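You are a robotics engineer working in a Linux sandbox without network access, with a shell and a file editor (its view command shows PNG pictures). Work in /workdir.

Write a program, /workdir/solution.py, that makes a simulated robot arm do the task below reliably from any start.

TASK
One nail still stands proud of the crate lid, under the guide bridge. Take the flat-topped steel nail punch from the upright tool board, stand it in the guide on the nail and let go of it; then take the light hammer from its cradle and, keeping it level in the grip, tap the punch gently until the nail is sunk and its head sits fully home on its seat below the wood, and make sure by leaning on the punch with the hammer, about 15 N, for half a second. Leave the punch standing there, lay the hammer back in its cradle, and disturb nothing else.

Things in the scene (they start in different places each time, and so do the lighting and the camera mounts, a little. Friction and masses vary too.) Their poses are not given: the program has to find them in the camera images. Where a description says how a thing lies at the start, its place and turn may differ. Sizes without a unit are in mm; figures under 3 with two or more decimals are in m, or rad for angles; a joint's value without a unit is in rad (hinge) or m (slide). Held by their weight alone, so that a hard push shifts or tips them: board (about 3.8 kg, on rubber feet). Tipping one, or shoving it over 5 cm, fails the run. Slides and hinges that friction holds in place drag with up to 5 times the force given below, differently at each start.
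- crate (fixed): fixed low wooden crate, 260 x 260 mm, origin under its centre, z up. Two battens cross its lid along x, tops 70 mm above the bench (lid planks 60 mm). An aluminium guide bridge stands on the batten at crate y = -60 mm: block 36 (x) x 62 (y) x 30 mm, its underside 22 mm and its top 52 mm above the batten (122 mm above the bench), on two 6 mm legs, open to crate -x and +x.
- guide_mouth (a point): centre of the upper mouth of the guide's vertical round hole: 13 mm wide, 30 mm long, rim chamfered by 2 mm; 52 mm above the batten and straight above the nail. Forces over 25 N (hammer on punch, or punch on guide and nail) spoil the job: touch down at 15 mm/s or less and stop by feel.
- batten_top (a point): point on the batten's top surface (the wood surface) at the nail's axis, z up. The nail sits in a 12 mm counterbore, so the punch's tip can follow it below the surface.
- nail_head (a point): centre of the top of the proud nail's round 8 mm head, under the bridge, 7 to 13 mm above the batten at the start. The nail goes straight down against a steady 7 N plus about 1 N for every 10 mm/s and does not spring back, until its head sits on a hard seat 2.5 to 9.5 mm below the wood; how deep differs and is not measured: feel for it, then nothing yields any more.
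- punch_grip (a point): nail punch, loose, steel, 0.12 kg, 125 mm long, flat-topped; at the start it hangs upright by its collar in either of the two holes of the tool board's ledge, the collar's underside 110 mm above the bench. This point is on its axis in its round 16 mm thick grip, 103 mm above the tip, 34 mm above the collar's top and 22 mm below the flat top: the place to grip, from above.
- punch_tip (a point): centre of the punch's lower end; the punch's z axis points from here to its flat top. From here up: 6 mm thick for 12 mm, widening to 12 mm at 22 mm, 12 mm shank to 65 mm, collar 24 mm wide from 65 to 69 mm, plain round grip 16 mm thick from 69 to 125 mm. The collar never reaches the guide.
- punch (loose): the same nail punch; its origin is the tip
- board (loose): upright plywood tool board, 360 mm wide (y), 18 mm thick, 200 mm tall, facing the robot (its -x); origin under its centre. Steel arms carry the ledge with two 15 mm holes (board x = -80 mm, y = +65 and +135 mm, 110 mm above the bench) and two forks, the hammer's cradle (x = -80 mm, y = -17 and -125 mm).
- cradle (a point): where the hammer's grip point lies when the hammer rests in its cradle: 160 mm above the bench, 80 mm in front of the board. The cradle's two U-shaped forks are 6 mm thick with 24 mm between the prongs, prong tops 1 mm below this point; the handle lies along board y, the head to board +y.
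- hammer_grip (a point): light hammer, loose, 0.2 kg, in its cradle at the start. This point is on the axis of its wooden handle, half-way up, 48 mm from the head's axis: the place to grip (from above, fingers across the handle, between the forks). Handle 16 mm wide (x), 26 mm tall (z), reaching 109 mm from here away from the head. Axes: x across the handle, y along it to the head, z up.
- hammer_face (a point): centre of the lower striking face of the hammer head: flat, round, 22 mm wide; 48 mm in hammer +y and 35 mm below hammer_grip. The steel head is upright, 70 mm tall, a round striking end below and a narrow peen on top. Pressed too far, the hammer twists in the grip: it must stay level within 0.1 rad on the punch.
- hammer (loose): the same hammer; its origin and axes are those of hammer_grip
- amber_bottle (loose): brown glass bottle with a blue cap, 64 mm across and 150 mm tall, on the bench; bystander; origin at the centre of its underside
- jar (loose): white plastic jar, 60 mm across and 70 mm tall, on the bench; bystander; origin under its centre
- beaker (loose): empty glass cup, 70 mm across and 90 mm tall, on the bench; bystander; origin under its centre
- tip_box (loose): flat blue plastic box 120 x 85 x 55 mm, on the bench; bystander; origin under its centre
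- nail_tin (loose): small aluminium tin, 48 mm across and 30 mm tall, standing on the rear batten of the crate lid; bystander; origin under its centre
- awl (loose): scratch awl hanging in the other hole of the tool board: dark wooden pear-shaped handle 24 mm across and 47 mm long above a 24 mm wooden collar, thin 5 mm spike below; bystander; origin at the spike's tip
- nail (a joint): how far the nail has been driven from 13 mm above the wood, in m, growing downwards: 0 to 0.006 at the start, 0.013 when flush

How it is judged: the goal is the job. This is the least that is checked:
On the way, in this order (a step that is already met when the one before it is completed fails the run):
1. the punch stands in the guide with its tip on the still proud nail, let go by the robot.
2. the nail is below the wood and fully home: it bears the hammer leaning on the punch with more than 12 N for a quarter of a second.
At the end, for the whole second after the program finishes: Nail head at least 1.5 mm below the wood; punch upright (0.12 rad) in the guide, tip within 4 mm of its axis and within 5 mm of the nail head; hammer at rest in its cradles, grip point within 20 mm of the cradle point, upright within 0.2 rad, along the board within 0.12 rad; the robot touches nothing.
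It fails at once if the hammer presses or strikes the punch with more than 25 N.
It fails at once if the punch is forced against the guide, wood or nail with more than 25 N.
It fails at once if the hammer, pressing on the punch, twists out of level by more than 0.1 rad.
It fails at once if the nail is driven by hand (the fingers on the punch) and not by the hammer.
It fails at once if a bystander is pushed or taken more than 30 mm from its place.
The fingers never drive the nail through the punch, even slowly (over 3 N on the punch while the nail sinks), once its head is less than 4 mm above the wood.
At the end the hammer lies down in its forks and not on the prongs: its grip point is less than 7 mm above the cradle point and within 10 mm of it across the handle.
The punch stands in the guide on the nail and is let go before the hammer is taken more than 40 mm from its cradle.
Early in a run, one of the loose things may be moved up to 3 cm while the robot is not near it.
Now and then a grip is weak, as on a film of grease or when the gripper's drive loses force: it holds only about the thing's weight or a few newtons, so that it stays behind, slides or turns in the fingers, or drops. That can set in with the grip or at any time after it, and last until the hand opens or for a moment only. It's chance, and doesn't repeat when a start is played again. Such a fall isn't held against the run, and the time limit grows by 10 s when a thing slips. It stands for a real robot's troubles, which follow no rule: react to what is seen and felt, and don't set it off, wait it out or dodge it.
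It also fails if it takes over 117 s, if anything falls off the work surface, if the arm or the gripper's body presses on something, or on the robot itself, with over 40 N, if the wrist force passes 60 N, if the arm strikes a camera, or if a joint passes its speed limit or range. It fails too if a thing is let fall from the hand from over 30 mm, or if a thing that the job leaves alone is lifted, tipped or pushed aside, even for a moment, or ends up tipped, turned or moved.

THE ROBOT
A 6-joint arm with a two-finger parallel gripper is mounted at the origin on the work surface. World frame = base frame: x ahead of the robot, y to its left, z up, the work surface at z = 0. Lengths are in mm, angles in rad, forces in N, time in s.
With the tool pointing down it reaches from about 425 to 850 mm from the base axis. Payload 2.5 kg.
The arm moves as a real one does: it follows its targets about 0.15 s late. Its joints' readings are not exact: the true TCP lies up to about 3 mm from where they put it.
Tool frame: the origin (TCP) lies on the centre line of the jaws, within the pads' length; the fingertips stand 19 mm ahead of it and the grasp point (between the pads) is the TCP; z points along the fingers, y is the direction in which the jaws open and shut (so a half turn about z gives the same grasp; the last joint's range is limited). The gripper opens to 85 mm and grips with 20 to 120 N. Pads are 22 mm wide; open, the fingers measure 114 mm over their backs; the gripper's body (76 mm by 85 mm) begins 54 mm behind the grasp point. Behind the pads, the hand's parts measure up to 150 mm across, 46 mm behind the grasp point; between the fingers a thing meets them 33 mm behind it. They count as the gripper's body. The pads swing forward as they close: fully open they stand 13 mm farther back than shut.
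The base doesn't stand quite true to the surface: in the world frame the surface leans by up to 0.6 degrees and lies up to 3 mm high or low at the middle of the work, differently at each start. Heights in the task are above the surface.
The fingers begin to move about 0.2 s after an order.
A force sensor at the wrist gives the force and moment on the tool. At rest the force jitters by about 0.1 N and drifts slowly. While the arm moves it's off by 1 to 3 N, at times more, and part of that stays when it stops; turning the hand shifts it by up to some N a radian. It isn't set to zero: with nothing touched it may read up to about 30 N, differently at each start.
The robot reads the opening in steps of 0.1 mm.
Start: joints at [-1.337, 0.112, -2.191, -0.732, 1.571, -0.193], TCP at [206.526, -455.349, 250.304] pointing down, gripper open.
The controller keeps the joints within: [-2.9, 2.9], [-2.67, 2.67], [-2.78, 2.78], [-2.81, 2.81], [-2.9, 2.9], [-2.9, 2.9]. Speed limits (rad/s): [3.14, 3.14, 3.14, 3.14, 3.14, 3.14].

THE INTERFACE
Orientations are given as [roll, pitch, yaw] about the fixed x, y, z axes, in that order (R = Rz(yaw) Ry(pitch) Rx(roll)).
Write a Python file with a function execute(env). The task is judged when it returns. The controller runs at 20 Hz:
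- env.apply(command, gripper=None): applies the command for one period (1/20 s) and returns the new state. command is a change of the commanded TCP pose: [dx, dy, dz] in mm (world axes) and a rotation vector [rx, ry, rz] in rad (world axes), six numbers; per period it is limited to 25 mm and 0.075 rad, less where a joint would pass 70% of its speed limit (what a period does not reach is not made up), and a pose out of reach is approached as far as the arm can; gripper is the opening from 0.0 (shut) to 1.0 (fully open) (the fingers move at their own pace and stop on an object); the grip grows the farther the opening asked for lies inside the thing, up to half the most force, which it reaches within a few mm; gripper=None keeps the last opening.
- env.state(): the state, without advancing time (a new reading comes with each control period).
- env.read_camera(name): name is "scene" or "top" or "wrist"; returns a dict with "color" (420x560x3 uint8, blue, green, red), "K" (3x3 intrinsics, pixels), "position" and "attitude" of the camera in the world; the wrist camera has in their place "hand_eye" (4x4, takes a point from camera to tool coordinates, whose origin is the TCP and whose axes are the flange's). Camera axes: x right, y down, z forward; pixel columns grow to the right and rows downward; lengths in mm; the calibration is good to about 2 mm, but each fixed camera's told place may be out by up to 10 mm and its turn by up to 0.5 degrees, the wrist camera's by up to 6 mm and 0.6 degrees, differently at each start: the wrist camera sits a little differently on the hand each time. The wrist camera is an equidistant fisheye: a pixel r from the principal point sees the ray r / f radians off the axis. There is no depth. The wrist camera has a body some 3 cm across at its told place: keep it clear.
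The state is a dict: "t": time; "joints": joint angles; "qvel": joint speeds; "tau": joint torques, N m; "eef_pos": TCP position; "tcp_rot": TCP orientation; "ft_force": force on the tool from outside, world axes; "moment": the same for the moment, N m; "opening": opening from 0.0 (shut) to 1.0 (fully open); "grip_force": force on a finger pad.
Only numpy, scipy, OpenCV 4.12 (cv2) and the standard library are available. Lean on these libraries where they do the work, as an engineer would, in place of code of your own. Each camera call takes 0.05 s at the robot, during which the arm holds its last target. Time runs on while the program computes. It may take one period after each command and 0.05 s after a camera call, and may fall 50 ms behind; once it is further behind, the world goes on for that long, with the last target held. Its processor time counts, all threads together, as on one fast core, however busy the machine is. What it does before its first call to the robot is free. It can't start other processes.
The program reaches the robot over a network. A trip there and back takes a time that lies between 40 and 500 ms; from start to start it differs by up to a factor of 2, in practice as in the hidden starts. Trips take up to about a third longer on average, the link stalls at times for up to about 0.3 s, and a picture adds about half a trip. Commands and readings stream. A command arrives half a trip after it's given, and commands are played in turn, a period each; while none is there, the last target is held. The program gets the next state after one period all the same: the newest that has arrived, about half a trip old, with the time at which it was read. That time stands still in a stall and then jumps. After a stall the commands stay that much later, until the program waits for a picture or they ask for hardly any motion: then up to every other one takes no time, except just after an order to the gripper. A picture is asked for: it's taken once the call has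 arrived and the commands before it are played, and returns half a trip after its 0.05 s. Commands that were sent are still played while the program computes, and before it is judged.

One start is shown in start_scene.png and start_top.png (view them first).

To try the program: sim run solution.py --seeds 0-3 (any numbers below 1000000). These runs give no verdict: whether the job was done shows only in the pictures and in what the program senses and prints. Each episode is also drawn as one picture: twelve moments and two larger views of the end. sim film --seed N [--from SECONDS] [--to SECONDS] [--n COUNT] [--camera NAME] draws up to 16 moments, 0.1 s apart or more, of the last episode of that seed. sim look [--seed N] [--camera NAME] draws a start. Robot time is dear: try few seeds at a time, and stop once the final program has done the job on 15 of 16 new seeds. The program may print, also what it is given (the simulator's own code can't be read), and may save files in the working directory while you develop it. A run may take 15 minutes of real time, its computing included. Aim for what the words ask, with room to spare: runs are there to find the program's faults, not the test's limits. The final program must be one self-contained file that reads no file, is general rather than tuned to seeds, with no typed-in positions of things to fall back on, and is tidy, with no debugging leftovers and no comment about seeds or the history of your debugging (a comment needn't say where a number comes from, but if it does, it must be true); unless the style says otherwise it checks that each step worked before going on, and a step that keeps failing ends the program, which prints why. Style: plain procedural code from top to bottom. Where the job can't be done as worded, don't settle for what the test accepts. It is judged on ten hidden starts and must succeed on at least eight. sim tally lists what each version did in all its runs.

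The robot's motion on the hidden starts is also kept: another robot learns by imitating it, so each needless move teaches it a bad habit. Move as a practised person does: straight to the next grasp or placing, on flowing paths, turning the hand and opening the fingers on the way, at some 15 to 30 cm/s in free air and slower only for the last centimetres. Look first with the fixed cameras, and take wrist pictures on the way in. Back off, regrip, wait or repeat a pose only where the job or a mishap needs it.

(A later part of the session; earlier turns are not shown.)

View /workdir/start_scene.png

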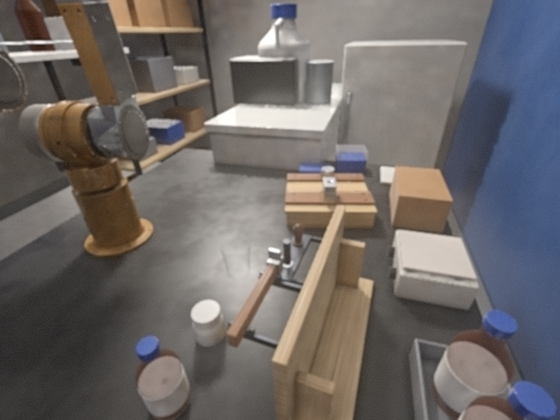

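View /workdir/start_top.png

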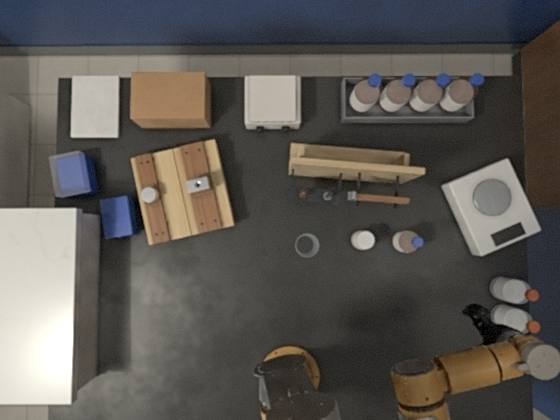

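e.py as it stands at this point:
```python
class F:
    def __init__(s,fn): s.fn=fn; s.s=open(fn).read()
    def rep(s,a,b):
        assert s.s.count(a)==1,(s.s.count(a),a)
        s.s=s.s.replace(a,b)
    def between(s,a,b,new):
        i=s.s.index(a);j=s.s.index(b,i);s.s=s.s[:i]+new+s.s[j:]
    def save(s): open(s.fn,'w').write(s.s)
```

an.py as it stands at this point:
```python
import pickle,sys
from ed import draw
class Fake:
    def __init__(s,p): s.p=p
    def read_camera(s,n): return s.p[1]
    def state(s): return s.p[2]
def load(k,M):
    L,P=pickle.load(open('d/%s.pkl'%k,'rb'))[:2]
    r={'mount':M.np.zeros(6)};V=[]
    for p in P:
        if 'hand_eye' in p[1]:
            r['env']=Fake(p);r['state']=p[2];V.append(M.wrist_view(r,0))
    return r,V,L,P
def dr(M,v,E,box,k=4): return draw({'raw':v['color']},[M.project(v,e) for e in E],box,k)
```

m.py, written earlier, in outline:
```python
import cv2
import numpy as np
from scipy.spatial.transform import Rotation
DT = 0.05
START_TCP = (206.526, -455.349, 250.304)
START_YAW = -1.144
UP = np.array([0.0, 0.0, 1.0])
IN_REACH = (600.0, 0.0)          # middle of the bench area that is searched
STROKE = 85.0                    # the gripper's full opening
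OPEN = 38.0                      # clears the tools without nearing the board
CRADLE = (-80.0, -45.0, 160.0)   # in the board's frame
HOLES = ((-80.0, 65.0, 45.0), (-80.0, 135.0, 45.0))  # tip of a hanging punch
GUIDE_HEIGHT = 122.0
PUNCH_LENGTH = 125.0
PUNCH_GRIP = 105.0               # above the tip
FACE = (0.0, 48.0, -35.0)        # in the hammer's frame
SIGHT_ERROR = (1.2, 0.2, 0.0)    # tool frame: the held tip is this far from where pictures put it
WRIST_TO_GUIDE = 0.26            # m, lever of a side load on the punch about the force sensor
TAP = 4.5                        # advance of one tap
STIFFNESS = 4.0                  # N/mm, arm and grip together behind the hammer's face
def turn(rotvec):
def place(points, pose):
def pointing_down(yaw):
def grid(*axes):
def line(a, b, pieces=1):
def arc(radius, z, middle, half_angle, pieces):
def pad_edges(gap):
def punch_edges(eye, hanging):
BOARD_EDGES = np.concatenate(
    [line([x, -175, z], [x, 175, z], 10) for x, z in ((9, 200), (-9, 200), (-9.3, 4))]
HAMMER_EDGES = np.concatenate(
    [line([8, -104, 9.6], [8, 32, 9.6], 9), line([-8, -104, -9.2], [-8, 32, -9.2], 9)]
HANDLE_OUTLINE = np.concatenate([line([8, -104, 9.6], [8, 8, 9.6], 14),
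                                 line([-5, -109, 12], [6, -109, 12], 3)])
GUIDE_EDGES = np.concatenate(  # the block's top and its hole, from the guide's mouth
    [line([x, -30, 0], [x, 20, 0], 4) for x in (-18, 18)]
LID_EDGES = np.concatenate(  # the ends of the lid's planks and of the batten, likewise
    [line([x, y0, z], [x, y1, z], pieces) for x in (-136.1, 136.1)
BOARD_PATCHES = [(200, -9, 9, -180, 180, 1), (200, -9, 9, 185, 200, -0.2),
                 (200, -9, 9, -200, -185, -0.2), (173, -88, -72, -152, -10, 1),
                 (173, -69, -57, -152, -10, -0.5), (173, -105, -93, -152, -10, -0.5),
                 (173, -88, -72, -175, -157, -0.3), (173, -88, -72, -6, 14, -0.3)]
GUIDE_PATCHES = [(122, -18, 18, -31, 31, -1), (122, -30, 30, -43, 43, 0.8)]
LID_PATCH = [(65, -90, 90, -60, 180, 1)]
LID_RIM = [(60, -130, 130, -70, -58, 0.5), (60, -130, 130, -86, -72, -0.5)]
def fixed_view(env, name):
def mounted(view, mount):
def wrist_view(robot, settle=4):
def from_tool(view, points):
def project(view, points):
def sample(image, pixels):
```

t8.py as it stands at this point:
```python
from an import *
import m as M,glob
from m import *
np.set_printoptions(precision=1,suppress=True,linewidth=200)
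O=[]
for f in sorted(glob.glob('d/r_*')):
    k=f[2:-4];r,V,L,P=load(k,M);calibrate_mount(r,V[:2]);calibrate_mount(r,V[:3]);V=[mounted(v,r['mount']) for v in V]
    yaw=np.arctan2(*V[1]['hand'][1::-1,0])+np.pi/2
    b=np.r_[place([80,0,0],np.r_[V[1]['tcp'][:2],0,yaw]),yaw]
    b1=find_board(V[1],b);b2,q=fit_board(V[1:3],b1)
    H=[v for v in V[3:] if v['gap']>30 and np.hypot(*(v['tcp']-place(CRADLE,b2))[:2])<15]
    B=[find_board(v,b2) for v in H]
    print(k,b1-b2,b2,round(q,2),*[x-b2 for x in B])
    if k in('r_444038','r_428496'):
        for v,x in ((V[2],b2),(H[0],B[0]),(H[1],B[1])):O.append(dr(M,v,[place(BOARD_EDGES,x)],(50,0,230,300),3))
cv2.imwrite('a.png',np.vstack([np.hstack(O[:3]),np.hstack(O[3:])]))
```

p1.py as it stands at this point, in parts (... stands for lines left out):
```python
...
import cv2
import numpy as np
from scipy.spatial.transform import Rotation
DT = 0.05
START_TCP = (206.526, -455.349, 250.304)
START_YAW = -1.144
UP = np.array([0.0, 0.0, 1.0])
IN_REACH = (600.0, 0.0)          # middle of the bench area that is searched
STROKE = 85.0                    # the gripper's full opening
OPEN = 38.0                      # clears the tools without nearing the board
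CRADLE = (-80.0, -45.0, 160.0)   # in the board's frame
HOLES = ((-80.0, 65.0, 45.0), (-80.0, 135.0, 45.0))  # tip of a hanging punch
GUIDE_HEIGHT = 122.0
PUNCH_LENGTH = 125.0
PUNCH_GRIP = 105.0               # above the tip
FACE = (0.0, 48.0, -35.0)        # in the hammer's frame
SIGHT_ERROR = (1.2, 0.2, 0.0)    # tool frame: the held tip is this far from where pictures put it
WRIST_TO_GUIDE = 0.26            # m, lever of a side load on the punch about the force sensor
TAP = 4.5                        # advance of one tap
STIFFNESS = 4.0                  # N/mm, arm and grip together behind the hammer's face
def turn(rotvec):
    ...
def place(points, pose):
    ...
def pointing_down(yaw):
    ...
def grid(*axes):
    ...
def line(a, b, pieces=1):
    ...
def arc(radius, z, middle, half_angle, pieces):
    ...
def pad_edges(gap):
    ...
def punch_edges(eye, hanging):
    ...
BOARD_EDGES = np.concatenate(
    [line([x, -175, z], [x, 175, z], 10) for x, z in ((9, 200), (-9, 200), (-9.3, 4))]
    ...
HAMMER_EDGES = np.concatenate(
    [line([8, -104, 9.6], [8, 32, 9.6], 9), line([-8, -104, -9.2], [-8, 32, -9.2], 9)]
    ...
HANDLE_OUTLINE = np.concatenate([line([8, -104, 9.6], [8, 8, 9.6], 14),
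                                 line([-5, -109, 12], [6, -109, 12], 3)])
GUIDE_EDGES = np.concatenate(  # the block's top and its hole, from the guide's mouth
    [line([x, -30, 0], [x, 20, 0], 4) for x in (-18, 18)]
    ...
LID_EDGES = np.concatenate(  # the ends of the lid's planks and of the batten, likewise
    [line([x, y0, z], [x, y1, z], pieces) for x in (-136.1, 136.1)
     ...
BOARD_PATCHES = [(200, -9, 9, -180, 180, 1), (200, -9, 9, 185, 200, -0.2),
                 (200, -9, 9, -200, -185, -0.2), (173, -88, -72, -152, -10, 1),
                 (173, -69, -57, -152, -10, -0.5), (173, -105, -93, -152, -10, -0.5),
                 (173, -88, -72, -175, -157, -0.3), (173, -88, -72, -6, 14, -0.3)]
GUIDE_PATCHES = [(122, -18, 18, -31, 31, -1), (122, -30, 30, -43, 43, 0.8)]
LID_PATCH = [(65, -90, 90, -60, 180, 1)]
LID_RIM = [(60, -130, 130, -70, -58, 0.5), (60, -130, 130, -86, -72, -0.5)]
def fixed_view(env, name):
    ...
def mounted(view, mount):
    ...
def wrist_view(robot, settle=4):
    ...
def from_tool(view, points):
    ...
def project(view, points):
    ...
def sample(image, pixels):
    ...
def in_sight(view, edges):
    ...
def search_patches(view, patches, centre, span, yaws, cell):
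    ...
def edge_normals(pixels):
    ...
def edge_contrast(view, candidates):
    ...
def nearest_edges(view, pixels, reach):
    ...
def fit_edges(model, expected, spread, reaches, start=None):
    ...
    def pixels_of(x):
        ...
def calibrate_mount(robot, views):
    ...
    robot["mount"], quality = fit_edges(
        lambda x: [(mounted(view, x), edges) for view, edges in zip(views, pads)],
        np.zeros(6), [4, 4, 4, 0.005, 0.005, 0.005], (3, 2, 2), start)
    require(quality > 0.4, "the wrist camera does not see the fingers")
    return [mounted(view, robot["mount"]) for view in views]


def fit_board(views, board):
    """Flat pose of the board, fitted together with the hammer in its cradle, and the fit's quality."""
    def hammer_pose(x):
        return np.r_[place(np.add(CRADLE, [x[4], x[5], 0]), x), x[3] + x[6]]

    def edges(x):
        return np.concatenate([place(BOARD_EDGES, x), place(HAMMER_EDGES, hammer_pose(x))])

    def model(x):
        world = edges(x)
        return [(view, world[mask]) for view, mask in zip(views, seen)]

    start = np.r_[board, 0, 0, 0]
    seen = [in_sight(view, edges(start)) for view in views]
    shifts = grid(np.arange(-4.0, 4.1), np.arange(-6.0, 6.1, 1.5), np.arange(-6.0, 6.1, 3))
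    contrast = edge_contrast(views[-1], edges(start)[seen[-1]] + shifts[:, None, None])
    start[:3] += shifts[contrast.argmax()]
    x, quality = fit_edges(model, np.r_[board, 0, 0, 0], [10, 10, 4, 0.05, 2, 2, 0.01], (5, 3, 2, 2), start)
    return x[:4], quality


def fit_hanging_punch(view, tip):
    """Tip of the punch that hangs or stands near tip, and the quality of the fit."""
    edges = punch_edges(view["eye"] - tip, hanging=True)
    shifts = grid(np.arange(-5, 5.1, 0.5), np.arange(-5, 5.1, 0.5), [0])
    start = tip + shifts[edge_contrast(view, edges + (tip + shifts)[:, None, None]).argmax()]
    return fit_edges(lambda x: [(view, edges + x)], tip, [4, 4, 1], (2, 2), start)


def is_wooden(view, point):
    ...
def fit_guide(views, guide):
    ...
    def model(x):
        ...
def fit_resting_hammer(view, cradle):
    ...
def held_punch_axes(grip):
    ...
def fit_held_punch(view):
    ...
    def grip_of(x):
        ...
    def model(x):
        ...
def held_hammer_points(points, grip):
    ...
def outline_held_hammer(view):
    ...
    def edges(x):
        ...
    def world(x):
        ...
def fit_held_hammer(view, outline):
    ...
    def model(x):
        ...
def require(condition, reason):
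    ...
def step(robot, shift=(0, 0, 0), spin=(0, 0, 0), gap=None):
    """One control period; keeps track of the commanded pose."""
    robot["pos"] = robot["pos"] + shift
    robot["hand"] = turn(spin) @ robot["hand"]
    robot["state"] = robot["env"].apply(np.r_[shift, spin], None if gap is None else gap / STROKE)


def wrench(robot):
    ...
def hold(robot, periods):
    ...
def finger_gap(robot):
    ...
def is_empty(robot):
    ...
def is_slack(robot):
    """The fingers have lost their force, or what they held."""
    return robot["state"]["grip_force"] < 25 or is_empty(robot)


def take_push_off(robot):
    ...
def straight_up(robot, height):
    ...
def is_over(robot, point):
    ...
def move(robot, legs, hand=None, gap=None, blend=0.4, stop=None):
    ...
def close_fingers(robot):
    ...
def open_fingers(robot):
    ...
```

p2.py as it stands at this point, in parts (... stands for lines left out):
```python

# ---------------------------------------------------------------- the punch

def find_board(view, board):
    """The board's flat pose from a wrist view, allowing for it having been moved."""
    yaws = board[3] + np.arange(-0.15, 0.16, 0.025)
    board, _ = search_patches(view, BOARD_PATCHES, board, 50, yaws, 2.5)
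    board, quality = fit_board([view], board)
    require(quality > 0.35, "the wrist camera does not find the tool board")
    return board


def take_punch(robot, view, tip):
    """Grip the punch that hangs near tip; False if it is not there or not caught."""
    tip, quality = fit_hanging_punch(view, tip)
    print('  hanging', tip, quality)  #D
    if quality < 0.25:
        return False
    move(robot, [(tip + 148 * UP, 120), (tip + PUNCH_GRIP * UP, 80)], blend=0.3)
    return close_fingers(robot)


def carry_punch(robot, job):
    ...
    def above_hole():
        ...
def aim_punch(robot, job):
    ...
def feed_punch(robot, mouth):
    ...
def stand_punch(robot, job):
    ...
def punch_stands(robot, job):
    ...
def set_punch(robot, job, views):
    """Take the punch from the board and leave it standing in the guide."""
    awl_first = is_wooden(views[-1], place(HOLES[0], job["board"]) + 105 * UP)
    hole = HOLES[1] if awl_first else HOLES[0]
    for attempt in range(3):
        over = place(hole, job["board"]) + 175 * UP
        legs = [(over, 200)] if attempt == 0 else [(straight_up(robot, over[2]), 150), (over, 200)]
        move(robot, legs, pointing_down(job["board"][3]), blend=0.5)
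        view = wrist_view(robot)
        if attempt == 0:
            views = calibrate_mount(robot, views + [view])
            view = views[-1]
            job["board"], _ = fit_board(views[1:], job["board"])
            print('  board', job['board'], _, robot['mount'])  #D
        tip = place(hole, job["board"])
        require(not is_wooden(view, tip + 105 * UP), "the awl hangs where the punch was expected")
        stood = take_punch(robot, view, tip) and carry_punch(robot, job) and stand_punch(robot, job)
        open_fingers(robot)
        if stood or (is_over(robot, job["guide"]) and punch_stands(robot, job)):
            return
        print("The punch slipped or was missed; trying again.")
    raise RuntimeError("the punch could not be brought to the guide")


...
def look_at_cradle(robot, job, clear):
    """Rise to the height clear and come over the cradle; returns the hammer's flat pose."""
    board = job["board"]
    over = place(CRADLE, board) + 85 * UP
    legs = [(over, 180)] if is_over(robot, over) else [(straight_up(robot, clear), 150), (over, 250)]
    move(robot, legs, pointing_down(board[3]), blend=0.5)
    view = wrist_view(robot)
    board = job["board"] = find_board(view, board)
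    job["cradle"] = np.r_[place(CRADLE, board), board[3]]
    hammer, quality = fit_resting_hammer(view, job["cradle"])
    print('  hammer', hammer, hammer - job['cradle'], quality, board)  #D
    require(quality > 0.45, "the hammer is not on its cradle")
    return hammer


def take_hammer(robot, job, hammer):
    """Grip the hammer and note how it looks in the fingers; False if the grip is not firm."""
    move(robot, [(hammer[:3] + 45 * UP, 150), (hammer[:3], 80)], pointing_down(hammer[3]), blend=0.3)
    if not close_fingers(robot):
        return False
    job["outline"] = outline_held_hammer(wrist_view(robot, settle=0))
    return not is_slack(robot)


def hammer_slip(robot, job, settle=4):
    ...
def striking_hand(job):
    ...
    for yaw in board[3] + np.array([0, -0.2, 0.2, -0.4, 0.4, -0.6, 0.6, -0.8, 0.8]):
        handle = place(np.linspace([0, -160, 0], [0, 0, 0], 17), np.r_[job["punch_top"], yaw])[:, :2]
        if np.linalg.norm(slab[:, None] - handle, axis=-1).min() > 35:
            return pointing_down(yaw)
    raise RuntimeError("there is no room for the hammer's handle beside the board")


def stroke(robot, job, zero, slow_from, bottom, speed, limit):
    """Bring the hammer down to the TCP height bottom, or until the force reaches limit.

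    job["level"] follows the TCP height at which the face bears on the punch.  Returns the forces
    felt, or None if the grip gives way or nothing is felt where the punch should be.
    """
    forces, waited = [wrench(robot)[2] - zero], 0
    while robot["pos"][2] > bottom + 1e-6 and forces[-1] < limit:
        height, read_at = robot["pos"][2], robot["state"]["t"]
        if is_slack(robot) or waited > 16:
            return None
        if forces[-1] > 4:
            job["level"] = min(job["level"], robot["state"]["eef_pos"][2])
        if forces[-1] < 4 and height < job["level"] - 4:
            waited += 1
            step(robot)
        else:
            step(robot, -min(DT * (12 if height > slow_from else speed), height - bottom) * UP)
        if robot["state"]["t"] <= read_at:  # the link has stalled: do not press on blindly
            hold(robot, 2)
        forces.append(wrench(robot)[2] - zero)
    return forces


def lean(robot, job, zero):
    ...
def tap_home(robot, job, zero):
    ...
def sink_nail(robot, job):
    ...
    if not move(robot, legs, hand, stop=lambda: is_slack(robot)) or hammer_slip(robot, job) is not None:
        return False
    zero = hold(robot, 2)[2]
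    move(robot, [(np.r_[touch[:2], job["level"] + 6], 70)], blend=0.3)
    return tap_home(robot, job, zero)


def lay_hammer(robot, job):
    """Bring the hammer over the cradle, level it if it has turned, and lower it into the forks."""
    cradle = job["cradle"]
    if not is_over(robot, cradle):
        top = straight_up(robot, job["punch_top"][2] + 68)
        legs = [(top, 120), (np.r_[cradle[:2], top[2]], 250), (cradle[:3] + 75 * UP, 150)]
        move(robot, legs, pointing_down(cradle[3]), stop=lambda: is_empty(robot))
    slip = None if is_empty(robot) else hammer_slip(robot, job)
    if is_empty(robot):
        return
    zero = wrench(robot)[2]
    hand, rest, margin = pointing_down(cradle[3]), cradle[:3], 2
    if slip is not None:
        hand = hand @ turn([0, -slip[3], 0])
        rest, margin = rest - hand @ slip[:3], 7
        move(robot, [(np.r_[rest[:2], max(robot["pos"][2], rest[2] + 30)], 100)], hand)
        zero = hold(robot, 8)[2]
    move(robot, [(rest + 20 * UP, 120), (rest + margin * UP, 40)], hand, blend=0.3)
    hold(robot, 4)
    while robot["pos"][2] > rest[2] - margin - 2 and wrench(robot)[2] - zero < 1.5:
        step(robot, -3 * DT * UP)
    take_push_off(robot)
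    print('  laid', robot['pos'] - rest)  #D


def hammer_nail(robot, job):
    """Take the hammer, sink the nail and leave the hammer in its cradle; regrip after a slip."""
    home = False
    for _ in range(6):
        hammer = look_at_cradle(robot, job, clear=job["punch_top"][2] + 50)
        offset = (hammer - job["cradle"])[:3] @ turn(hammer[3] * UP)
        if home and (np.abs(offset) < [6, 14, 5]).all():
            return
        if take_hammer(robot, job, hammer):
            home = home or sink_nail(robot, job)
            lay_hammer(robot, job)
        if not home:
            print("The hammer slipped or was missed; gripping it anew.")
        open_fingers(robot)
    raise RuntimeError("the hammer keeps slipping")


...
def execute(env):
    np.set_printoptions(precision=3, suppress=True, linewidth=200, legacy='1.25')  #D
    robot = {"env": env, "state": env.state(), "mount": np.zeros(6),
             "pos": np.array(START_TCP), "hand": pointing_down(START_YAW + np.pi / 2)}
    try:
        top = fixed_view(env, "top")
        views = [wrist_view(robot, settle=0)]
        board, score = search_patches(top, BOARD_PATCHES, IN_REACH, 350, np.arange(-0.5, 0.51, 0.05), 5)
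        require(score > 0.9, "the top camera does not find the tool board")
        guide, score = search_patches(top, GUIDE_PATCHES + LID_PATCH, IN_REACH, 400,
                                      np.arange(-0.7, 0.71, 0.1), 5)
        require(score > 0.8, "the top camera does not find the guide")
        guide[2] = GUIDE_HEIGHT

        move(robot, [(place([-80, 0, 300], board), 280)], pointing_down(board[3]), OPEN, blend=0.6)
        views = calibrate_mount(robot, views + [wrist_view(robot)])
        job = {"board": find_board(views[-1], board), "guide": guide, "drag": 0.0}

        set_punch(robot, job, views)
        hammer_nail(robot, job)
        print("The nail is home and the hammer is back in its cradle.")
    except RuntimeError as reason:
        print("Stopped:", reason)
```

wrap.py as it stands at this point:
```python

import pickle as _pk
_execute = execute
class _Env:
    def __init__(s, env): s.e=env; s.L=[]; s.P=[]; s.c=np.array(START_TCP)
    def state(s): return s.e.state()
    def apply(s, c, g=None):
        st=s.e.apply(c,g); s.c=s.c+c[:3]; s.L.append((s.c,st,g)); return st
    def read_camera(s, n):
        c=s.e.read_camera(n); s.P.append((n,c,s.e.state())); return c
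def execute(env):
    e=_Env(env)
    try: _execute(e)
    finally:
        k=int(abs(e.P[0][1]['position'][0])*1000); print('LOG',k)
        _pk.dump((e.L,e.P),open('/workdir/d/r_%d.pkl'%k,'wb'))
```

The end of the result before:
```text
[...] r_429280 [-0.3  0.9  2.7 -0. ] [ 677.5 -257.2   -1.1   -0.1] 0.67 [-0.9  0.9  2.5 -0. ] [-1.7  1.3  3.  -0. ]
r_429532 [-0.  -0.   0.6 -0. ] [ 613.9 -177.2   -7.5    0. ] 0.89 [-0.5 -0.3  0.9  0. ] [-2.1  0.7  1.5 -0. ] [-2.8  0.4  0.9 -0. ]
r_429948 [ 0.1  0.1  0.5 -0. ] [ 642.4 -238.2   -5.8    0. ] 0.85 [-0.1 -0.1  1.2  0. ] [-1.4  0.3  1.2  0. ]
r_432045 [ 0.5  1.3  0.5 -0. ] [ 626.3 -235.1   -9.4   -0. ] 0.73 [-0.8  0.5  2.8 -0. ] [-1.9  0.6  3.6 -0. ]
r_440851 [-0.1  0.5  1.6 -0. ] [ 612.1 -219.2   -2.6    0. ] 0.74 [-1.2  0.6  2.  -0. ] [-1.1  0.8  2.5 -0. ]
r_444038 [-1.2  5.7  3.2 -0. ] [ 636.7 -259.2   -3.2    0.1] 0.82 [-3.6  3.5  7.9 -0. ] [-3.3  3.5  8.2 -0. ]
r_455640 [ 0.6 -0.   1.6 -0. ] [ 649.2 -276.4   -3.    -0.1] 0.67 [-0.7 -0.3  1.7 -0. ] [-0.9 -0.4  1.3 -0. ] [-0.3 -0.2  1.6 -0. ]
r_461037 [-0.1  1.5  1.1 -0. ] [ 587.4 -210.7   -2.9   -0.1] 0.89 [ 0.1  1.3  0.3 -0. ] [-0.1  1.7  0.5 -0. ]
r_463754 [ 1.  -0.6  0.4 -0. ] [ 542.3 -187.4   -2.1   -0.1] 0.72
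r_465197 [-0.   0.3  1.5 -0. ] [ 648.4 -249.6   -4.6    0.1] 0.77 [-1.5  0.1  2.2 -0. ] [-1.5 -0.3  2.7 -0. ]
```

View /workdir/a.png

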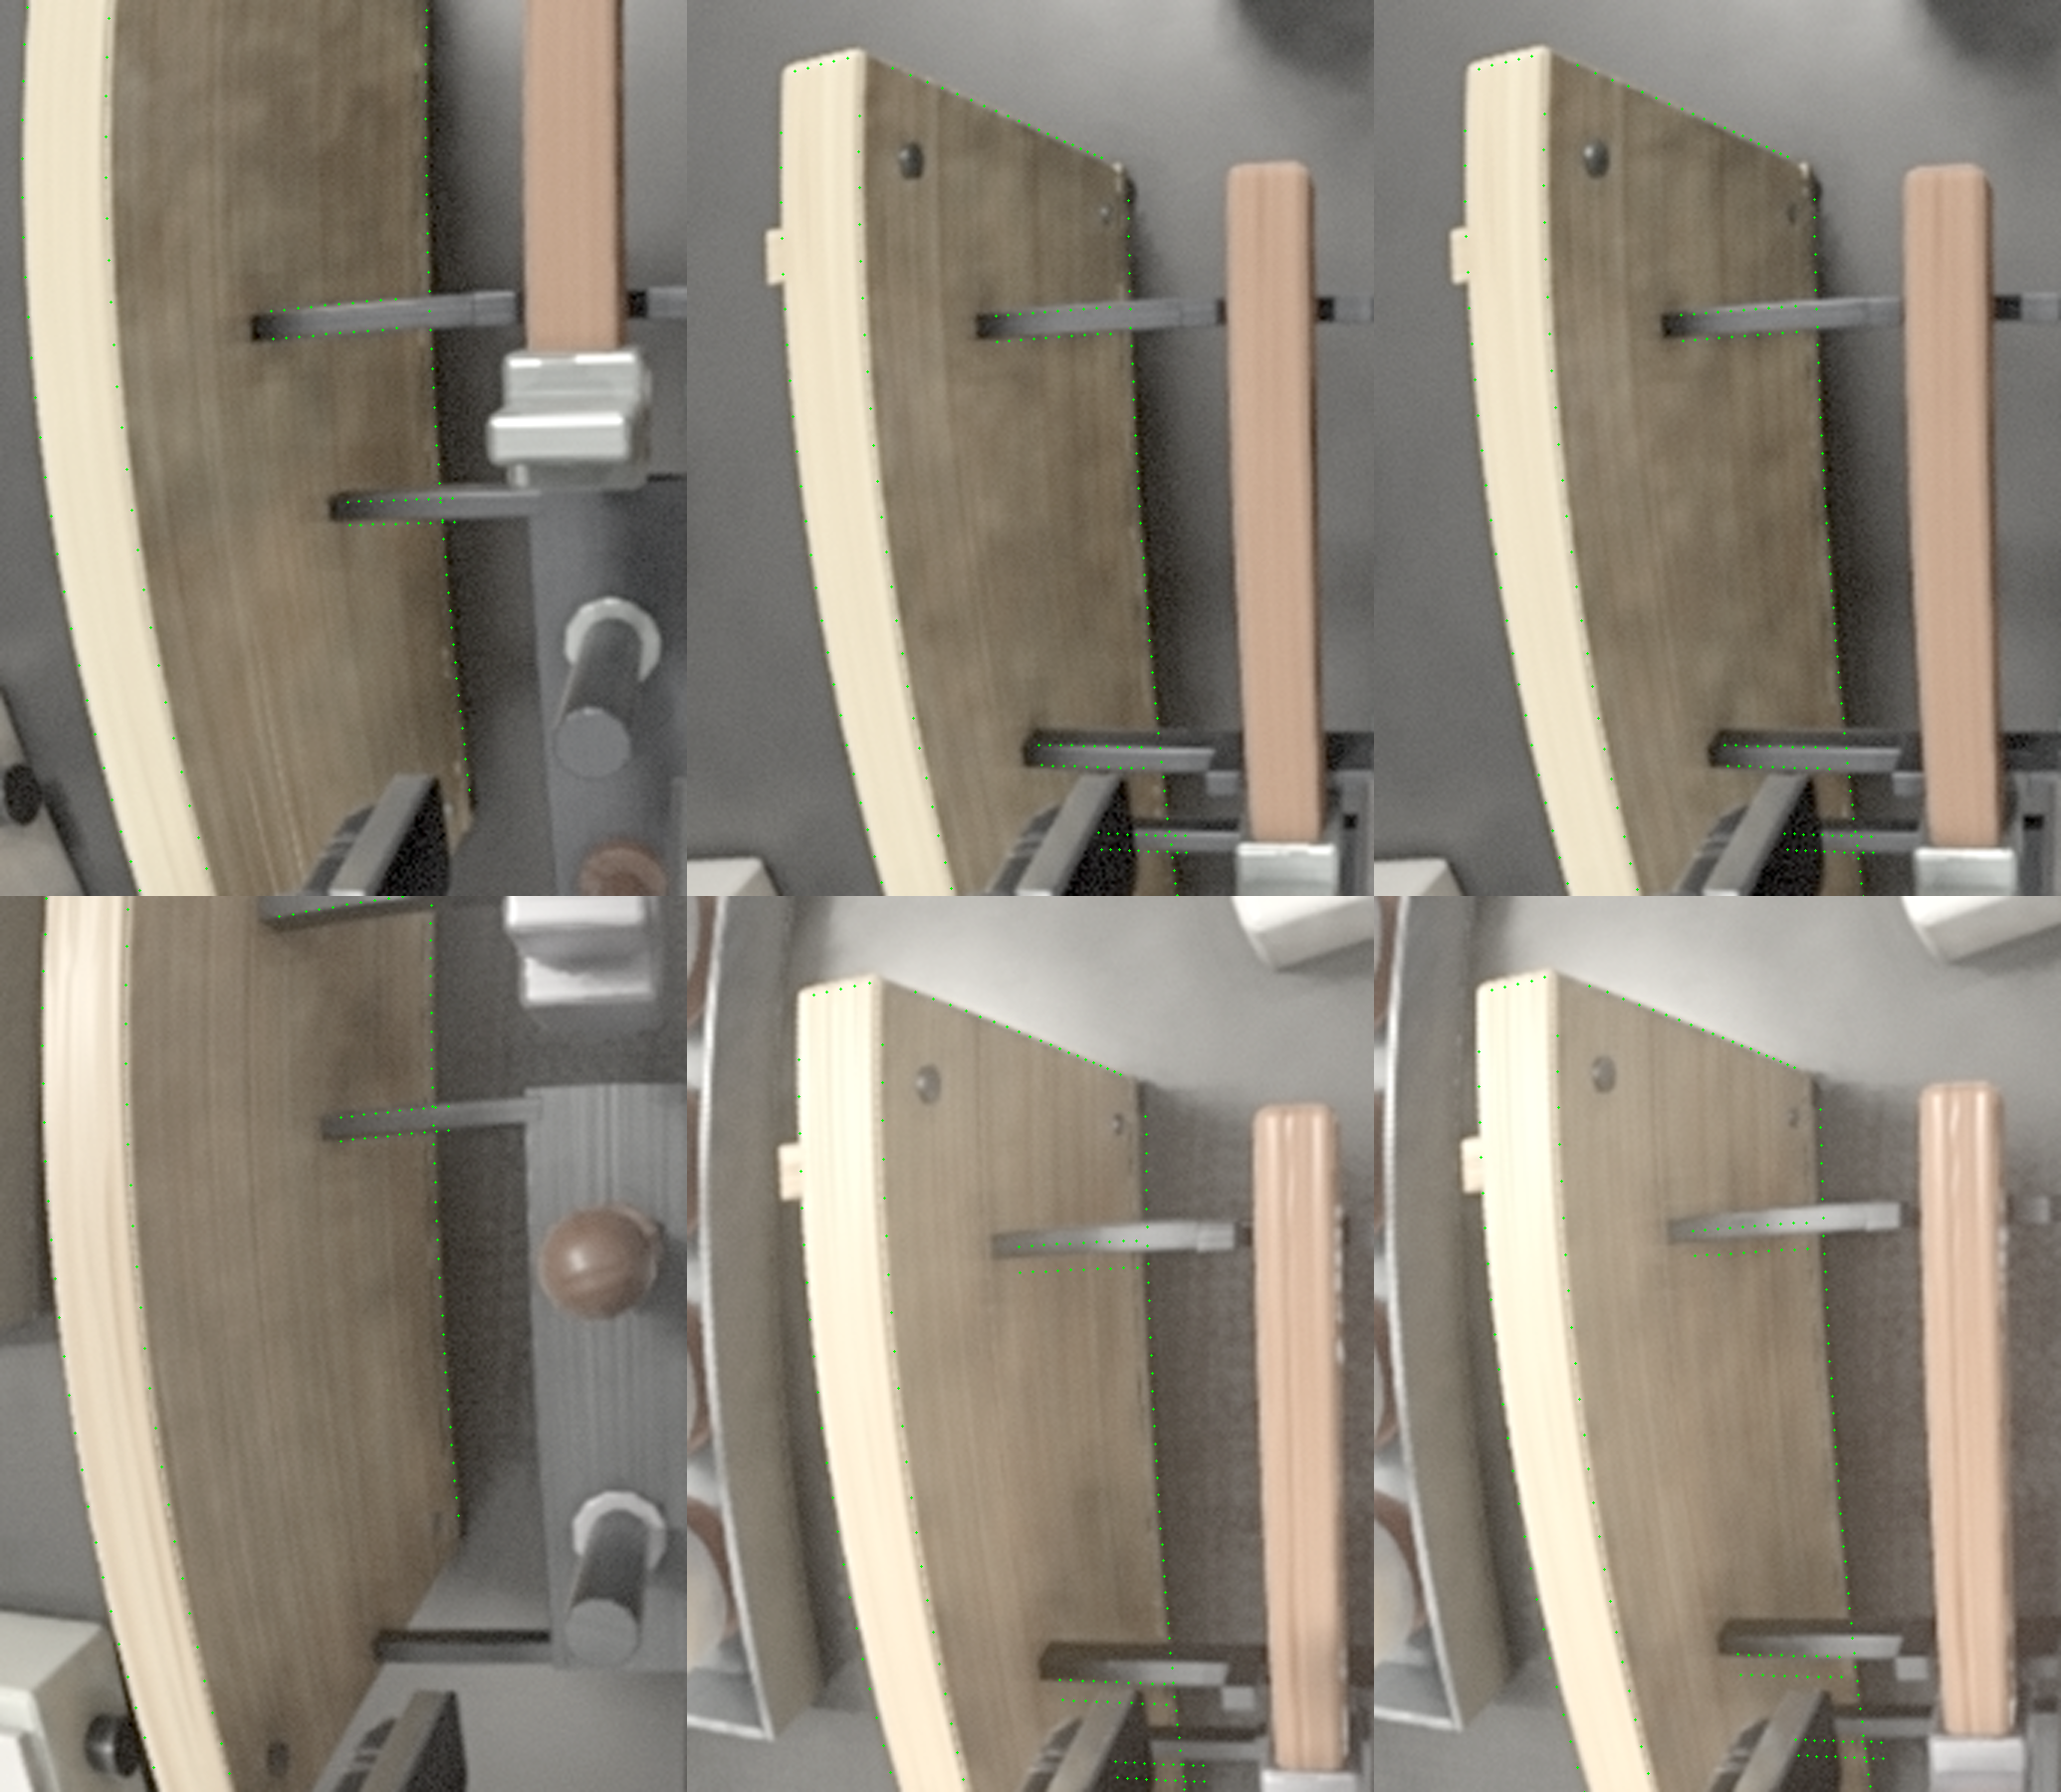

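```bash
cd /workdir; python3 - <<'E'
from e import F
f=F('p1.py')
f.between("def fit_board","def fit_hanging",'''def fit_board(views, board, height_spread):
    """Flat pose of the board, fitted together with the hammer in its cradle, and the fit's quality.

    The board may lean with the bench; the pose is true at the height of the tools.
    """
    pivot = np.array([-80.0, 0.0, 140.0])

    def edges(x):
        hammer = place(HAMMER_EDGES, np.r_[np.add(CRADLE, [x[4], x[5], 0]), x[6]])
        return place((np.concatenate([BOARD_EDGES, hammer]) - pivot) @ turn([x[7], x[8], 0]).T + pivot, x)

    def model(x):
        world = edges(x)
        return [(view, world[mask]) for view, mask in zip(views, seen)]

    expected = np.r_[board, np.zeros(5)]
    seen = [in_sight(view, edges(expected)) for view in views]
    spread = [10, 10, height_spread, 0.05, 2, 2, 0.01, 0.005, 0.005]
    fits = []
    for height in height_spread * np.array([-1, 0, 1] if height_spread > 1 else [0]):
        shifts = grid(np.arange(-6.0, 6.1, 0.75), np.arange(-7.0, 7.1), [height])
        contrast = edge_contrast(views[-1], model(expected)[-1][1] + shifts[:, None, None])
        start = expected + np.r_[shifts[contrast.argmax()], np.zeros(6)]
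        fits.append(fit_edges(model, expected, spread, (5, 3, 2, 2), start))
    x, quality = max(fits, key=lambda fit: fit[1])
    return x[:4], quality


''')
f.save()
f=F('p2.py')
f.between("def find_board","def take_punch",'''def find_board(view, board, height_spread):
    """The board's flat pose from one wrist view, allowing for it having been moved."""
    yaws = board[3] + np.arange(-0.15, 0.16, 0.025)
    found, _ = search_patches(view, BOARD_PATCHES, board, 50, yaws, 2.5)
    found[2] = board[2]
    if np.abs(found - board).max() < 7 and height_spread < 1:
        found = board
    board, quality = fit_board([view], found, height_spread)
    require(quality > 0.35, "the wrist camera does not find the tool board")
    return board


''')
f.rep('fit_board(views[1:], job["board"])','fit_board(views[1:], job["board"], 4)')
f.rep('find_board(view, board)\n','find_board(view, board, 0.3)\n')
f.rep('find_board(views[-1], board)','find_board(views[-1], board, 4)')
f.save()
E
cat p1.py p2.py > m.py; cat > t8.py <<'E'
from an import *
import m as M,glob,time
from m import *
np.set_printoptions(precision=1,suppress=True,linewidth=200)
O=[]
for f in sorted(glob.glob('d/r_*')):
    k=f[2:-4];r,V,L,P=load(k,M);calibrate_mount(r,V[:2]);calibrate_mount(r,V[:3]);V=[mounted(v,r['mount']) for v in V]
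    yaw=np.arctan2(*V[1]['hand'][1::-1,0])+np.pi/2
    b=np.r_[place([80,0,0],np.r_[V[1]['tcp'][:2],0,yaw]),yaw];t=time.process_time()
    b1=find_board(V[1],b,4);b2,q=fit_board(V[1:3],b1,4);t=time.process_time()-t
    H=[v for v in V[3:] if v['gap']>30 and np.hypot(*(v['tcp']-place(CRADLE,b2))[:2])<15]
    B=[find_board(v,b2,.3) for v in H];b3,q3=fit_board(V[1:3]+H[:1],b2,4)
    print(k,(b1-b2)[:3],b2[:3],round(q,2),(b3-b2)[:3],round(q3,2),*[np.r_[(x-b2)[:3],(fit_resting_hammer(v,np.r_[place(CRADLE,x),x[3]])[0][:3]-place(CRADLE,x))] for x,v in zip(B,H)],round(t,2))
E
python3 t8.py
```

```text
r_407160 [ 0.1  1.1 -0.1] [ 650.8 -201.4   -5. ] 0.86 [-0.2 -0.1  0.4] 0.84 [-0.4 -0.5  0.4 -1.5  0.3  1. ] [-0.1 -0.4  0.5 -0.2  0.4  1. ] 0.12
r_419136 [-0.1  0.   0.9] [ 670.6 -257.2   -6.3] 0.87 [-0.5 -0.   1. ] 0.82 [-0.2 -0.1  0.5 -1.9  3.   0.5] [-0.2 -0.1  0.4 -1.  -0.1  0.5] 0.12
r_426650 [ 0.2 -0.1 -0.4] [ 623.5 -254.2   -0.9] 0.89 [-1.3 -0.1  2.5] 0.87 [-0.6 -0.1  0.5 -0.4  1.3  0.5] [-1.3  0.1  0.2  0.8 -1.   0.1] 0.12
r_426669 [-0.9  0.2  2.5] [ 565.5 -204.9   -9.8] 0.73 [-0.5  0.2  0.8] 0.72 [-0.5  0.8  0.2  0.6  2.3  0.2] [ 0.4 -0.1  0.1  0.9 -0.5  0.3] [-0.3  0.8  0.3  1.3 -0.2  0.8] 0.12
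r_428496 [0.1 0.1 0.8] [ 547.2 -119.9   -1.4] 0.82 [-0.1  0.2  0.1] 0.74 [ 0.1  0.7  0.  -0.4 -0.5  0.9] [ 0.9  0.9  0.1  1.4 -0.4  1.1] [ 1.4  0.5  0.1  2.1 -5.9  1.3] 0.12
r_429280 [-0.8  0.3  3.2] [ 677.6 -256.5   -1.3] 0.72 [-0.8  0.2  1.5] 0.77 [-0.1  0.   0.5 -0.2 -0.3  1. ] [-0.6  0.4  0.4  0.8 -0.6  1.3] 0.12
r_429532 [-0.3 -0.   0.9] [ 614.3 -177.2   -8. ] 0.89 [-0.  -0.1  0.1] 0.9 [-0.3 -0.2  0.3 -1.7  3.3  1. ] [-1.4  0.8  0.3  1.4 -0.4  1. ] [-2.4  0.6  0.3  0.1  1.4  0.7] 0.13
r_429948 [-1.1  0.6  3.1] [ 643.5 -238.6   -8. ] 0.87 [-1.6  0.4  3.4] 0.85 [ 0.2 -0.4  0.2 -2.5  5.8  0.4] [-0.6  0.7  0.3 -0.   2.8  1.9] 0.12
r_432045 [0.  0.5 1.4] [ 625.3 -234.8   -7.7] 0.79 [-0.5  0.3  0.6] 0.81 [-0.   0.3  0.3 -0.9  0.9  0.6] [-0.6  0.4  0.3  2.  -2.8  0.5] 0.12
r_440851 [-0.3 -1.   1.2] [ 613.2 -218.3   -4.2] 0.82 [-0.8 -0.1  1.5] 0.85 [-0.5 -0.2  0.5 -1.8 -0.8  0.5] [-0.3  0.   0.6 -0.7 -1.1  0.7] 0.12
r_444038 [-1.3  0.9  3.5] [ 636.7 -259.5   -3. ] 0.79 [-1.7  1.2  2.5] 0.76 [-0.5  1.5  0.3 -2.5  4.3  0.3] [-0.5  1.5  0.5 -2.   3.8  1. ] 0.12
r_455640 [-0.5  0.4  3.6] [ 650.4 -276.8   -4.9] 0.72 [-0.3  0.1  0.6] 0.74 [-0.1 -0.1  0.4 -1.8 -0.   0.4] [-0.3 -0.2  0.2 -2.   0.4  0.2] [ 0.4 -0.   0.4 -1.4 -0.5  0.6] 0.12
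r_461037 [-0.2  1.5  1.3] [ 587.7 -210.8   -3.4] 0.9 [-0.3  1.3  0.7] 0.85 [0.3 1.4 0.1 1.2 1.2 0.5] [ 0.2  1.8  0.4  1.  -0.8  0.8] 0.12
r_463754 [ 0.1 -0.4  1.5] [ 543.8 -187.6   -3.5] 0.77 [-0.1  0.   0.1] 0.76 0.12
r_465197 [-0.   0.   1.1] [ 649.1 -249.3   -5.4] 0.85 [-0.3 -0.1  0.6] 0.84 [-0.6  0.1  0.5 -1.3  1.9  1.5] [-0.3 -0.2  0.6  0.1 -0.7  1.4] 0.13
```

```bash
cd /workdir; python3 - <<'E'
from e import F
f=F('p1.py')
f.rep('''None if gap is None else gap / STROKE)
''','''None if gap is None else gap / STROKE)
    robot["weak_for"] = robot["weak_for"] + 1 if robot["state"]["grip_force"] < 25 else 0
''')
f.rep('''    """The fingers have lost their force, or what they held."""
    return robot["state"]["grip_force"] < 25 or is_empty(robot)''','''    """The fingers have lost what they held, or their force for more than a moment."""
    return robot["weak_for"] > 4 or is_empty(robot)''')
f.save()
f=F('p2.py')
f.rep('"mount": np.zeros(6),','"mount": np.zeros(6), "weak_for": 0,')
f.rep('''    return not is_slack(robot)
''','''    return robot["state"]["grip_force"] > 25
''')
f.rep('''    move(robot, [(hammer[:3] + 45 * UP, 150), (hammer[:3], 80)], pointing_down(hammer[3]), blend=0.3)
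''','''    across, along, height = cradle_offset(job, hammer)
    grip = place([np.clip(across, -1.5, 1.5), along, height], job["cradle"])  # never squeeze it onto a prong
    move(robot, [(grip + 45 * UP, 150), (grip, 80)], pointing_down(hammer[3]), blend=0.3)
''')
f.rep("def take_hammer(",'''def cradle_offset(job, hammer):
    return (hammer - job["cradle"])[:3] @ turn(job["cradle"][3] * UP)


def take_hammer(''')
f.rep('''        offset = (hammer - job["cradle"])[:3] @ turn(hammer[3] * UP)
        if home and (np.abs(offset) < [6, 14, 5]).all():''','''        if home and (np.abs(cradle_offset(job, hammer)) < [6, 14, 5]).all():''')
f.between("def stroke(","def lay_hammer",'''def feel(robot, taps):
    """The force on the hammer's face.

    Keeps up taps["level"], the TCP height at which the face bears on the punch, and notes that the
    grip gave way if the hand sinks below that level without load.
    """
    force, height = wrench(robot)[2] - taps["zero"], robot["state"]["eef_pos"][2]
    if force > 4:
        taps["level"] = min(taps["level"], height) if taps["bearing"] else height
        taps["bearing"] = True
        taps["seat_from"] = taps["seat_from"] or height - taps["free_run"]
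    if robot["weak_for"] or (taps["bearing"] and force < 4 and height < taps["level"] - 1.2):
        taps["gave_way"] = True
    return force


def stroke(robot, taps, slow_from, bottom, speed, limit):
    """Bring the hammer down to the TCP height bottom, or until the force reaches limit.

    Returns the forces felt, or None if the grip gives way or the punch is not where it should be.
    """
    forces, waited = [feel(robot, taps)], 0
    while robot["pos"][2] > bottom + 1e-6 and forces[-1] < limit:
        height, read_at = robot["pos"][2], robot["state"]["t"]
        if taps["gave_way"] or waited > 16:
            return None
        if forces[-1] < 4 and height < taps["level"] - 4:
            waited += 1
            step(robot)
        else:
            step(robot, -min(DT * (12 if height > slow_from else speed), height - bottom) * UP)
        if robot["state"]["t"] <= read_at:  # the link has stalled: do not press on blindly
            hold(robot, 2)
        forces.append(feel(robot, taps))
    return forces


def lean(robot, taps):
    """Lean on the punch for a good half second; True if nothing yields."""
    wanted = np.clip(taps["drag"] + 2.5, 15, 19)
    hold(robot, 6)
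    start, steady = robot["state"]["eef_pos"][2], []
    for _ in range(100):
        force, height = feel(robot, taps), robot["state"]["eef_pos"][2]
        if force < 4 or taps["gave_way"]:
            return False
        if start - height > 1.5:
            taps["drag"] = max(taps["drag"], force - 0.5)
            return False
        steady = steady + [height] if -1 < force - wanted < 3 else []
        if len(steady) > 10 and steady[-11] - height < 0.12:
            print('  lean', force, wanted, robot['state']['t'])  #D
            return True
        step(robot, np.clip(0.35 * (force - wanted), -2, 6) * DT * UP)
    return False


def tap_home(robot, job):
    """Tap until the nail is seated, then lean on it.  False if the hammer gives way in the grip.

    Taps that cannot yet reach the seat are quicker and measure the nail's drag.  The others are slow
    enough to be stopped, in spite of the link's delay, when the force rises above that drag.
    """
    taps = job["taps"]
    reached = taps["level"]
    for _ in range(12):
        bottom = reached - TAP
        may_seat = taps["drag"] > 0 and bottom < taps["seat_from"]
        speed = np.clip((21 - taps["drag"]) / (0.8 * STIFFNESS), 1.5, 4) if may_seat else 8
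        limit = min(taps["drag"] + 1.4, 19) if may_seat else 19
        forces = stroke(robot, taps, reached + 1, bottom, speed, limit)
        if forces is None:
            if taps["gave_way"] or hammer_slip(robot, job, settle=0) is not None:
                return False
            reached = taps["level"] = taps["level"] - 3  # the punch stands lower than thought
            require(reached > taps["lowest"], "the hammer does not meet the punch")
            continue
        if forces[-1] >= limit and lean(robot, taps):
            return True
        reached = robot["pos"][2]
        for rise in (0, 0, 0, 0, 0.5, 1, 1.5, 2, 1.5, 1, 0.5, 0, 0):
            step(robot, rise * UP)
            forces.append(feel(robot, taps))
        loaded = [force for force in forces if force > 4]
        print('  tap', may_seat, reached, taps['level'], max(forces), taps['drag'], taps['seat_from'], job['punch_top'][2]+35, robot['state']['t'])  #D
        if loaded and not may_seat:
            taps["drag"] = max(taps["drag"], np.percentile(loaded, 80))
        reached += max(0, max(forces) - max(taps["drag"], 7)) / STIFFNESS
        require(taps["level"] > taps["lowest"], "the nail finds no seat")
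    raise RuntimeError("the nail does not go home")


def sink_nail(robot, job):
    """Carry the gripped hammer to the punch and drive the nail; False if the hammer slips."""
    hand = striking_hand(job)
    touch = job["punch_top"] - hand @ held_hammer_points(FACE, np.zeros(4))
    taps = job.setdefault("taps", {"level": touch[2], "lowest": touch[2] - 32, "drag": 0.0,
                                   "free_run": max(job["proud"] + 0.5, 9.5), "seat_from": None})
    over = touch + 35 * UP
    legs = [(robot["pos"] + 25 * UP, 80), (straight_up(robot, over[2]), 200), (over, 250)]
    if not move(robot, legs, hand, stop=lambda: is_slack(robot)) or hammer_slip(robot, job) is not None:
        return False
    taps.update(zero=hold(robot, 2)[2], bearing=False, gave_way=False)
    move(robot, [(np.r_[touch[:2], taps["level"] + 7], 70)], blend=0.3)
    return tap_home(robot, job)


''')
f.rep(', "drag": 0.0}\n\n        set','}\n\n        set')
f.save()
f=F('wrap.py')
f.rep("        st=s.e.apply(c,g);","""        if g==0: s.n+=1; s.k=0
        s.k+=1
        if g: s.weak=False
        for n,k,gap,dur in s.F:
            if s.n==n and s.k==k: g=gap/85; s.weak=True; print('INJECT',n,k,gap,s.e.state()['t'])
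            if s.n==n and s.k==k+dur and s.weak: g=0.0
        st=s.e.apply(c,g);""")
f.rep("s.L=[];","s.L=[]; s.n=0; s.k=0; s.weak=False; s.F=[];")
f.rep("c=s.e.read_camera(n);","c=s.e.read_camera(n); s.F=FAULTS.get(int(abs(c['position'][0])*1000),[]) if n=='top' else s.F;")
f.rep("import pickle as _pk","import pickle as _pk\nFAULTS={}")
f.save()
E
cat p1.py p2.py wrap.py > dev.py; cat >> dev.py <<'E'
FAULTS={429280:[(1,14,15.9,999),(3,45,15.9,999)], 461037:[(1,90,17,999),(2,25,15.9,999)], 419136:[(1,150,15.95,999),(2,150,15.8,3)]}
E
sim run dev.py --seeds 11,13,16
```

```text
seed 11: ran (60.19 s, 0.84 s of it while the program computed)
  peaks (forces smoothed over 0.04 s; joint_speed as a share of its limit): {'wrist_N': 18.66, 'joint_speed': 0.27}
  printed:
      board [ 670.629 -257.298   -6.325   -0.037] 0.8582135992390769 [ 3.784 -1.045  1.605  0.008  0.002  0.003]
      hanging [ 591.125 -187.667   38.594] 0.6084406233969188
      guide [568.554 152.467 115.7    -0.234] grip [  1.316  -0.522 104.511  -0.002   0.005] 0.6589961040019989
      guide [568.544 152.508 115.772  -0.235] grip [  1.915  -0.329 104.228  -0.004   0.012] 0.7153199434280395
    INJECT 1 150 15.95 14.55
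      landed nail [ -0.027  -0.103 -32.448] 16.1583
      hammer [ 586.943 -296.563  154.547   -0.027] [-1.851  2.877  0.456  0.009] 0.7216867208480835 [ 670.36  -257.346   -5.908   -0.036]
      hgrip [ 0.162  0.003  0.314 -0.003] 1.0
      hgrip [ 0.139  0.003  0.259 -0.002] 1.0
    INJECT 2 150 15.8 29.7667
      hgrip [ 0.141  0.002  0.166 -0.004] 1.0
      hgrip [ 0.161  0.002  0.144 -0.006] 1.0
      tap False 229.43831079843525 231.3349709887845 11.986626043977534 0.0 219.83429301514673 242.93831079843525 32.9667
      tap False 225.08185289672602 228.80039753748338 13.569375186702764 11.412457650814487 219.83429301514673 242.93831079843525 34.8833
      tap False 220.69417716204032 226.04625021433446 18.843539380182584 13.120078125445552 219.83429301514673 242.93831079843525 36.8333
      tap True 216.2985539037759 220.11354234691942 16.067556023409328 18.42603241324025 219.83429301514673 242.93831079843525 41.7333
      tap True 211.7985539037759 215.1006589217213 12.809271076428939 18.42603241324025 219.83429301514673 242.93831079843525 46.5333
      lean 20.098252280117833 19.0 50.8833
      hgrip [-0.057 -0.003 -0.306 -0.018] 1.0
      laid [ 0.    -0.     1.128]
      hammer [ 588.947 -299.625  155.023   -0.034] [ 0.14  -0.009  0.574  0.001] 0.7272727272727273 [ 670.333 -257.443   -5.551   -0.035]
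    The nail is home and the hammer is back in its cradle.
    LOG 419136
seed 13: ran (66.69 s, 0.92 s of it while the program computed)
  peaks (forces smoothed over 0.04 s; joint_speed as a share of its limit): {'wrist_N': 14.78, 'joint_speed': 0.29}
  printed:
      board [ 587.66  -210.788   -3.141   -0.058] 0.8869482846292731 [-1.155 -2.99   5.84   0.005  0.002  0.002]
      hanging [515.976 -67.364  41.331] 0.8740542162032354
      guide [472.1   203.452 118.55   -0.116] grip [  0.307  -0.206 105.707   0.     -0.   ] 0.7527553319931031
    INJECT 1 90 17 11.5417
      guide [471.997 203.715 118.808  -0.115] grip [  0.913  -0.129 105.9     0.      0.008] 0.8072743940353394
      landed slipped [  0.043  -0.04  -51.022] 25.3333
      stands [472.912 204.965  76.339] 0.6482542398430052
      hammer [ 506.43  -248.193  157.417   -0.059] [1.359 0.779 0.395 0.   ] 0.9545454545454546 [ 587.617 -208.833   -2.978   -0.06 ]
    INJECT 2 25 15.9 33.6167
      hgrip [ 0.248  0.001  0.058 -0.013] 0.8048641856978921
      laid [-0.   -0.    0.84]
    The hammer slipped or was missed; gripping it anew.
      hammer [ 505.607 -250.299  157.893   -0.061] [ 0.882 -1.486  0.642 -0.002] 0.8636363636363636 [ 587.268 -208.665   -2.749   -0.06 ]
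      hgrip [ 0.125  0.005  0.461 -0.   ] 0.8935693327118369
      tap False 231.83898162183465 234.7833228181679 11.961183943465203 0.0 229.58044379343255 236.33898162183465 48.625
      tap True 227.39620110528145 230.27945801475195 11.448932721806706 11.732306009678 229.58044379343255 236.33898162183465 51.7333
      tap True 222.89620110528145 225.58026721511789 12.370514744531981 11.732306009678 229.58044379343255 236.33898162183465 54.8333
      lean 16.517274083571117 15.0 57.475
      hgrip [ 0.084  0.001  0.122 -0.006] 0.8097863828434664
      laid [ 0.    -0.     1.262]
      hammer [ 505.77  -247.526  158.379   -0.061] [ 0.918  1.31   0.918 -0.001] 0.8636363636363636 [ 587.4   -208.699   -2.539   -0.06 ]
    The nail is home and the hammer is back in its cradle.
    LOG 461037
seed 16: ran (66.42 s, 0.89 s of it while the program computed)
  peaks (forces smoothed over 0.04 s; joint_speed as a share of its limit): {'wrist_N': 16.09, 'joint_speed': 0.28}
  printed:
      board [ 677.363 -256.272   -0.835   -0.094] 0.7466454711225298 [1.495 1.266 6.672 0.006 0.003 0.004]
      hanging [ 602.941 -182.562   43.725] 0.6394600385711307
    INJECT 1 14 15.9 6.575
    The punch slipped or was missed; trying again.
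      hanging [ 604.407 -182.227   43.885] 0.671259792078109
      guide [597.059 263.043 120.016  -0.077] grip [  1.401  -0.227 105.494  -0.003   0.006] 0.6708418965339661
      guide [597.179 262.83  120.089  -0.077] grip [ -0.442  -0.756 105.853  -0.003  -0.005] 0.45151453614234927
      landed nail [  0.236   1.    -44.137] 27.9
      hammer [ 593.337 -293.67   160.992   -0.095] [ 0.007  0.003  1.299 -0.001] 0.9545454545454546 [ 677.218 -256.421   -0.307   -0.094]
    INJECT 3 45 15.9 35.6833
      hgrip [ 0.1   -0.001 -0.112 -0.011] 1.0
      laid [-0.    0.    1.84]
    The hammer slipped or was missed; gripping it anew.
      hammer [ 594.94  -294.127  161.526   -0.103] [ 1.622 -0.564  1.417 -0.007] 0.9878874285654589 [ 677.249 -256.407    0.11    -0.096]
      hgrip [ 0.054  0.     0.003 -0.002] 0.836903593119453
      tap False 231.46051577567732 235.20875259568984 12.613909428413834 0.0 229.53847543058743 235.96051577567732 51.1833
      tap True 227.06270233881642 230.77168222724526 12.201753331117938 12.20516317585742 229.53847543058743 235.96051577567732 54.3417
      lean 15.455721494947841 15.0 57.6417
      hgrip [ 0.119 -0.    -0.053 -0.011] 1.0
      laid [-0.    -0.     2.058]
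      hammer [ 594.882 -294.406  160.686   -0.102] [ 1.703 -0.85   0.334 -0.007] 0.9689419567584991 [ 677.077 -256.326    0.352   -0.095]
    The nail is home and the hammer is back in its cradle.
    LOG 429280
seed 11 drawn, picture: /workdir/pics/film_28_11.png
seed 13 drawn, picture: /workdir/pics/film_28_13.png
seed 16 drawn, picture: /workdir/pics/film_28_16.png
3 run
```

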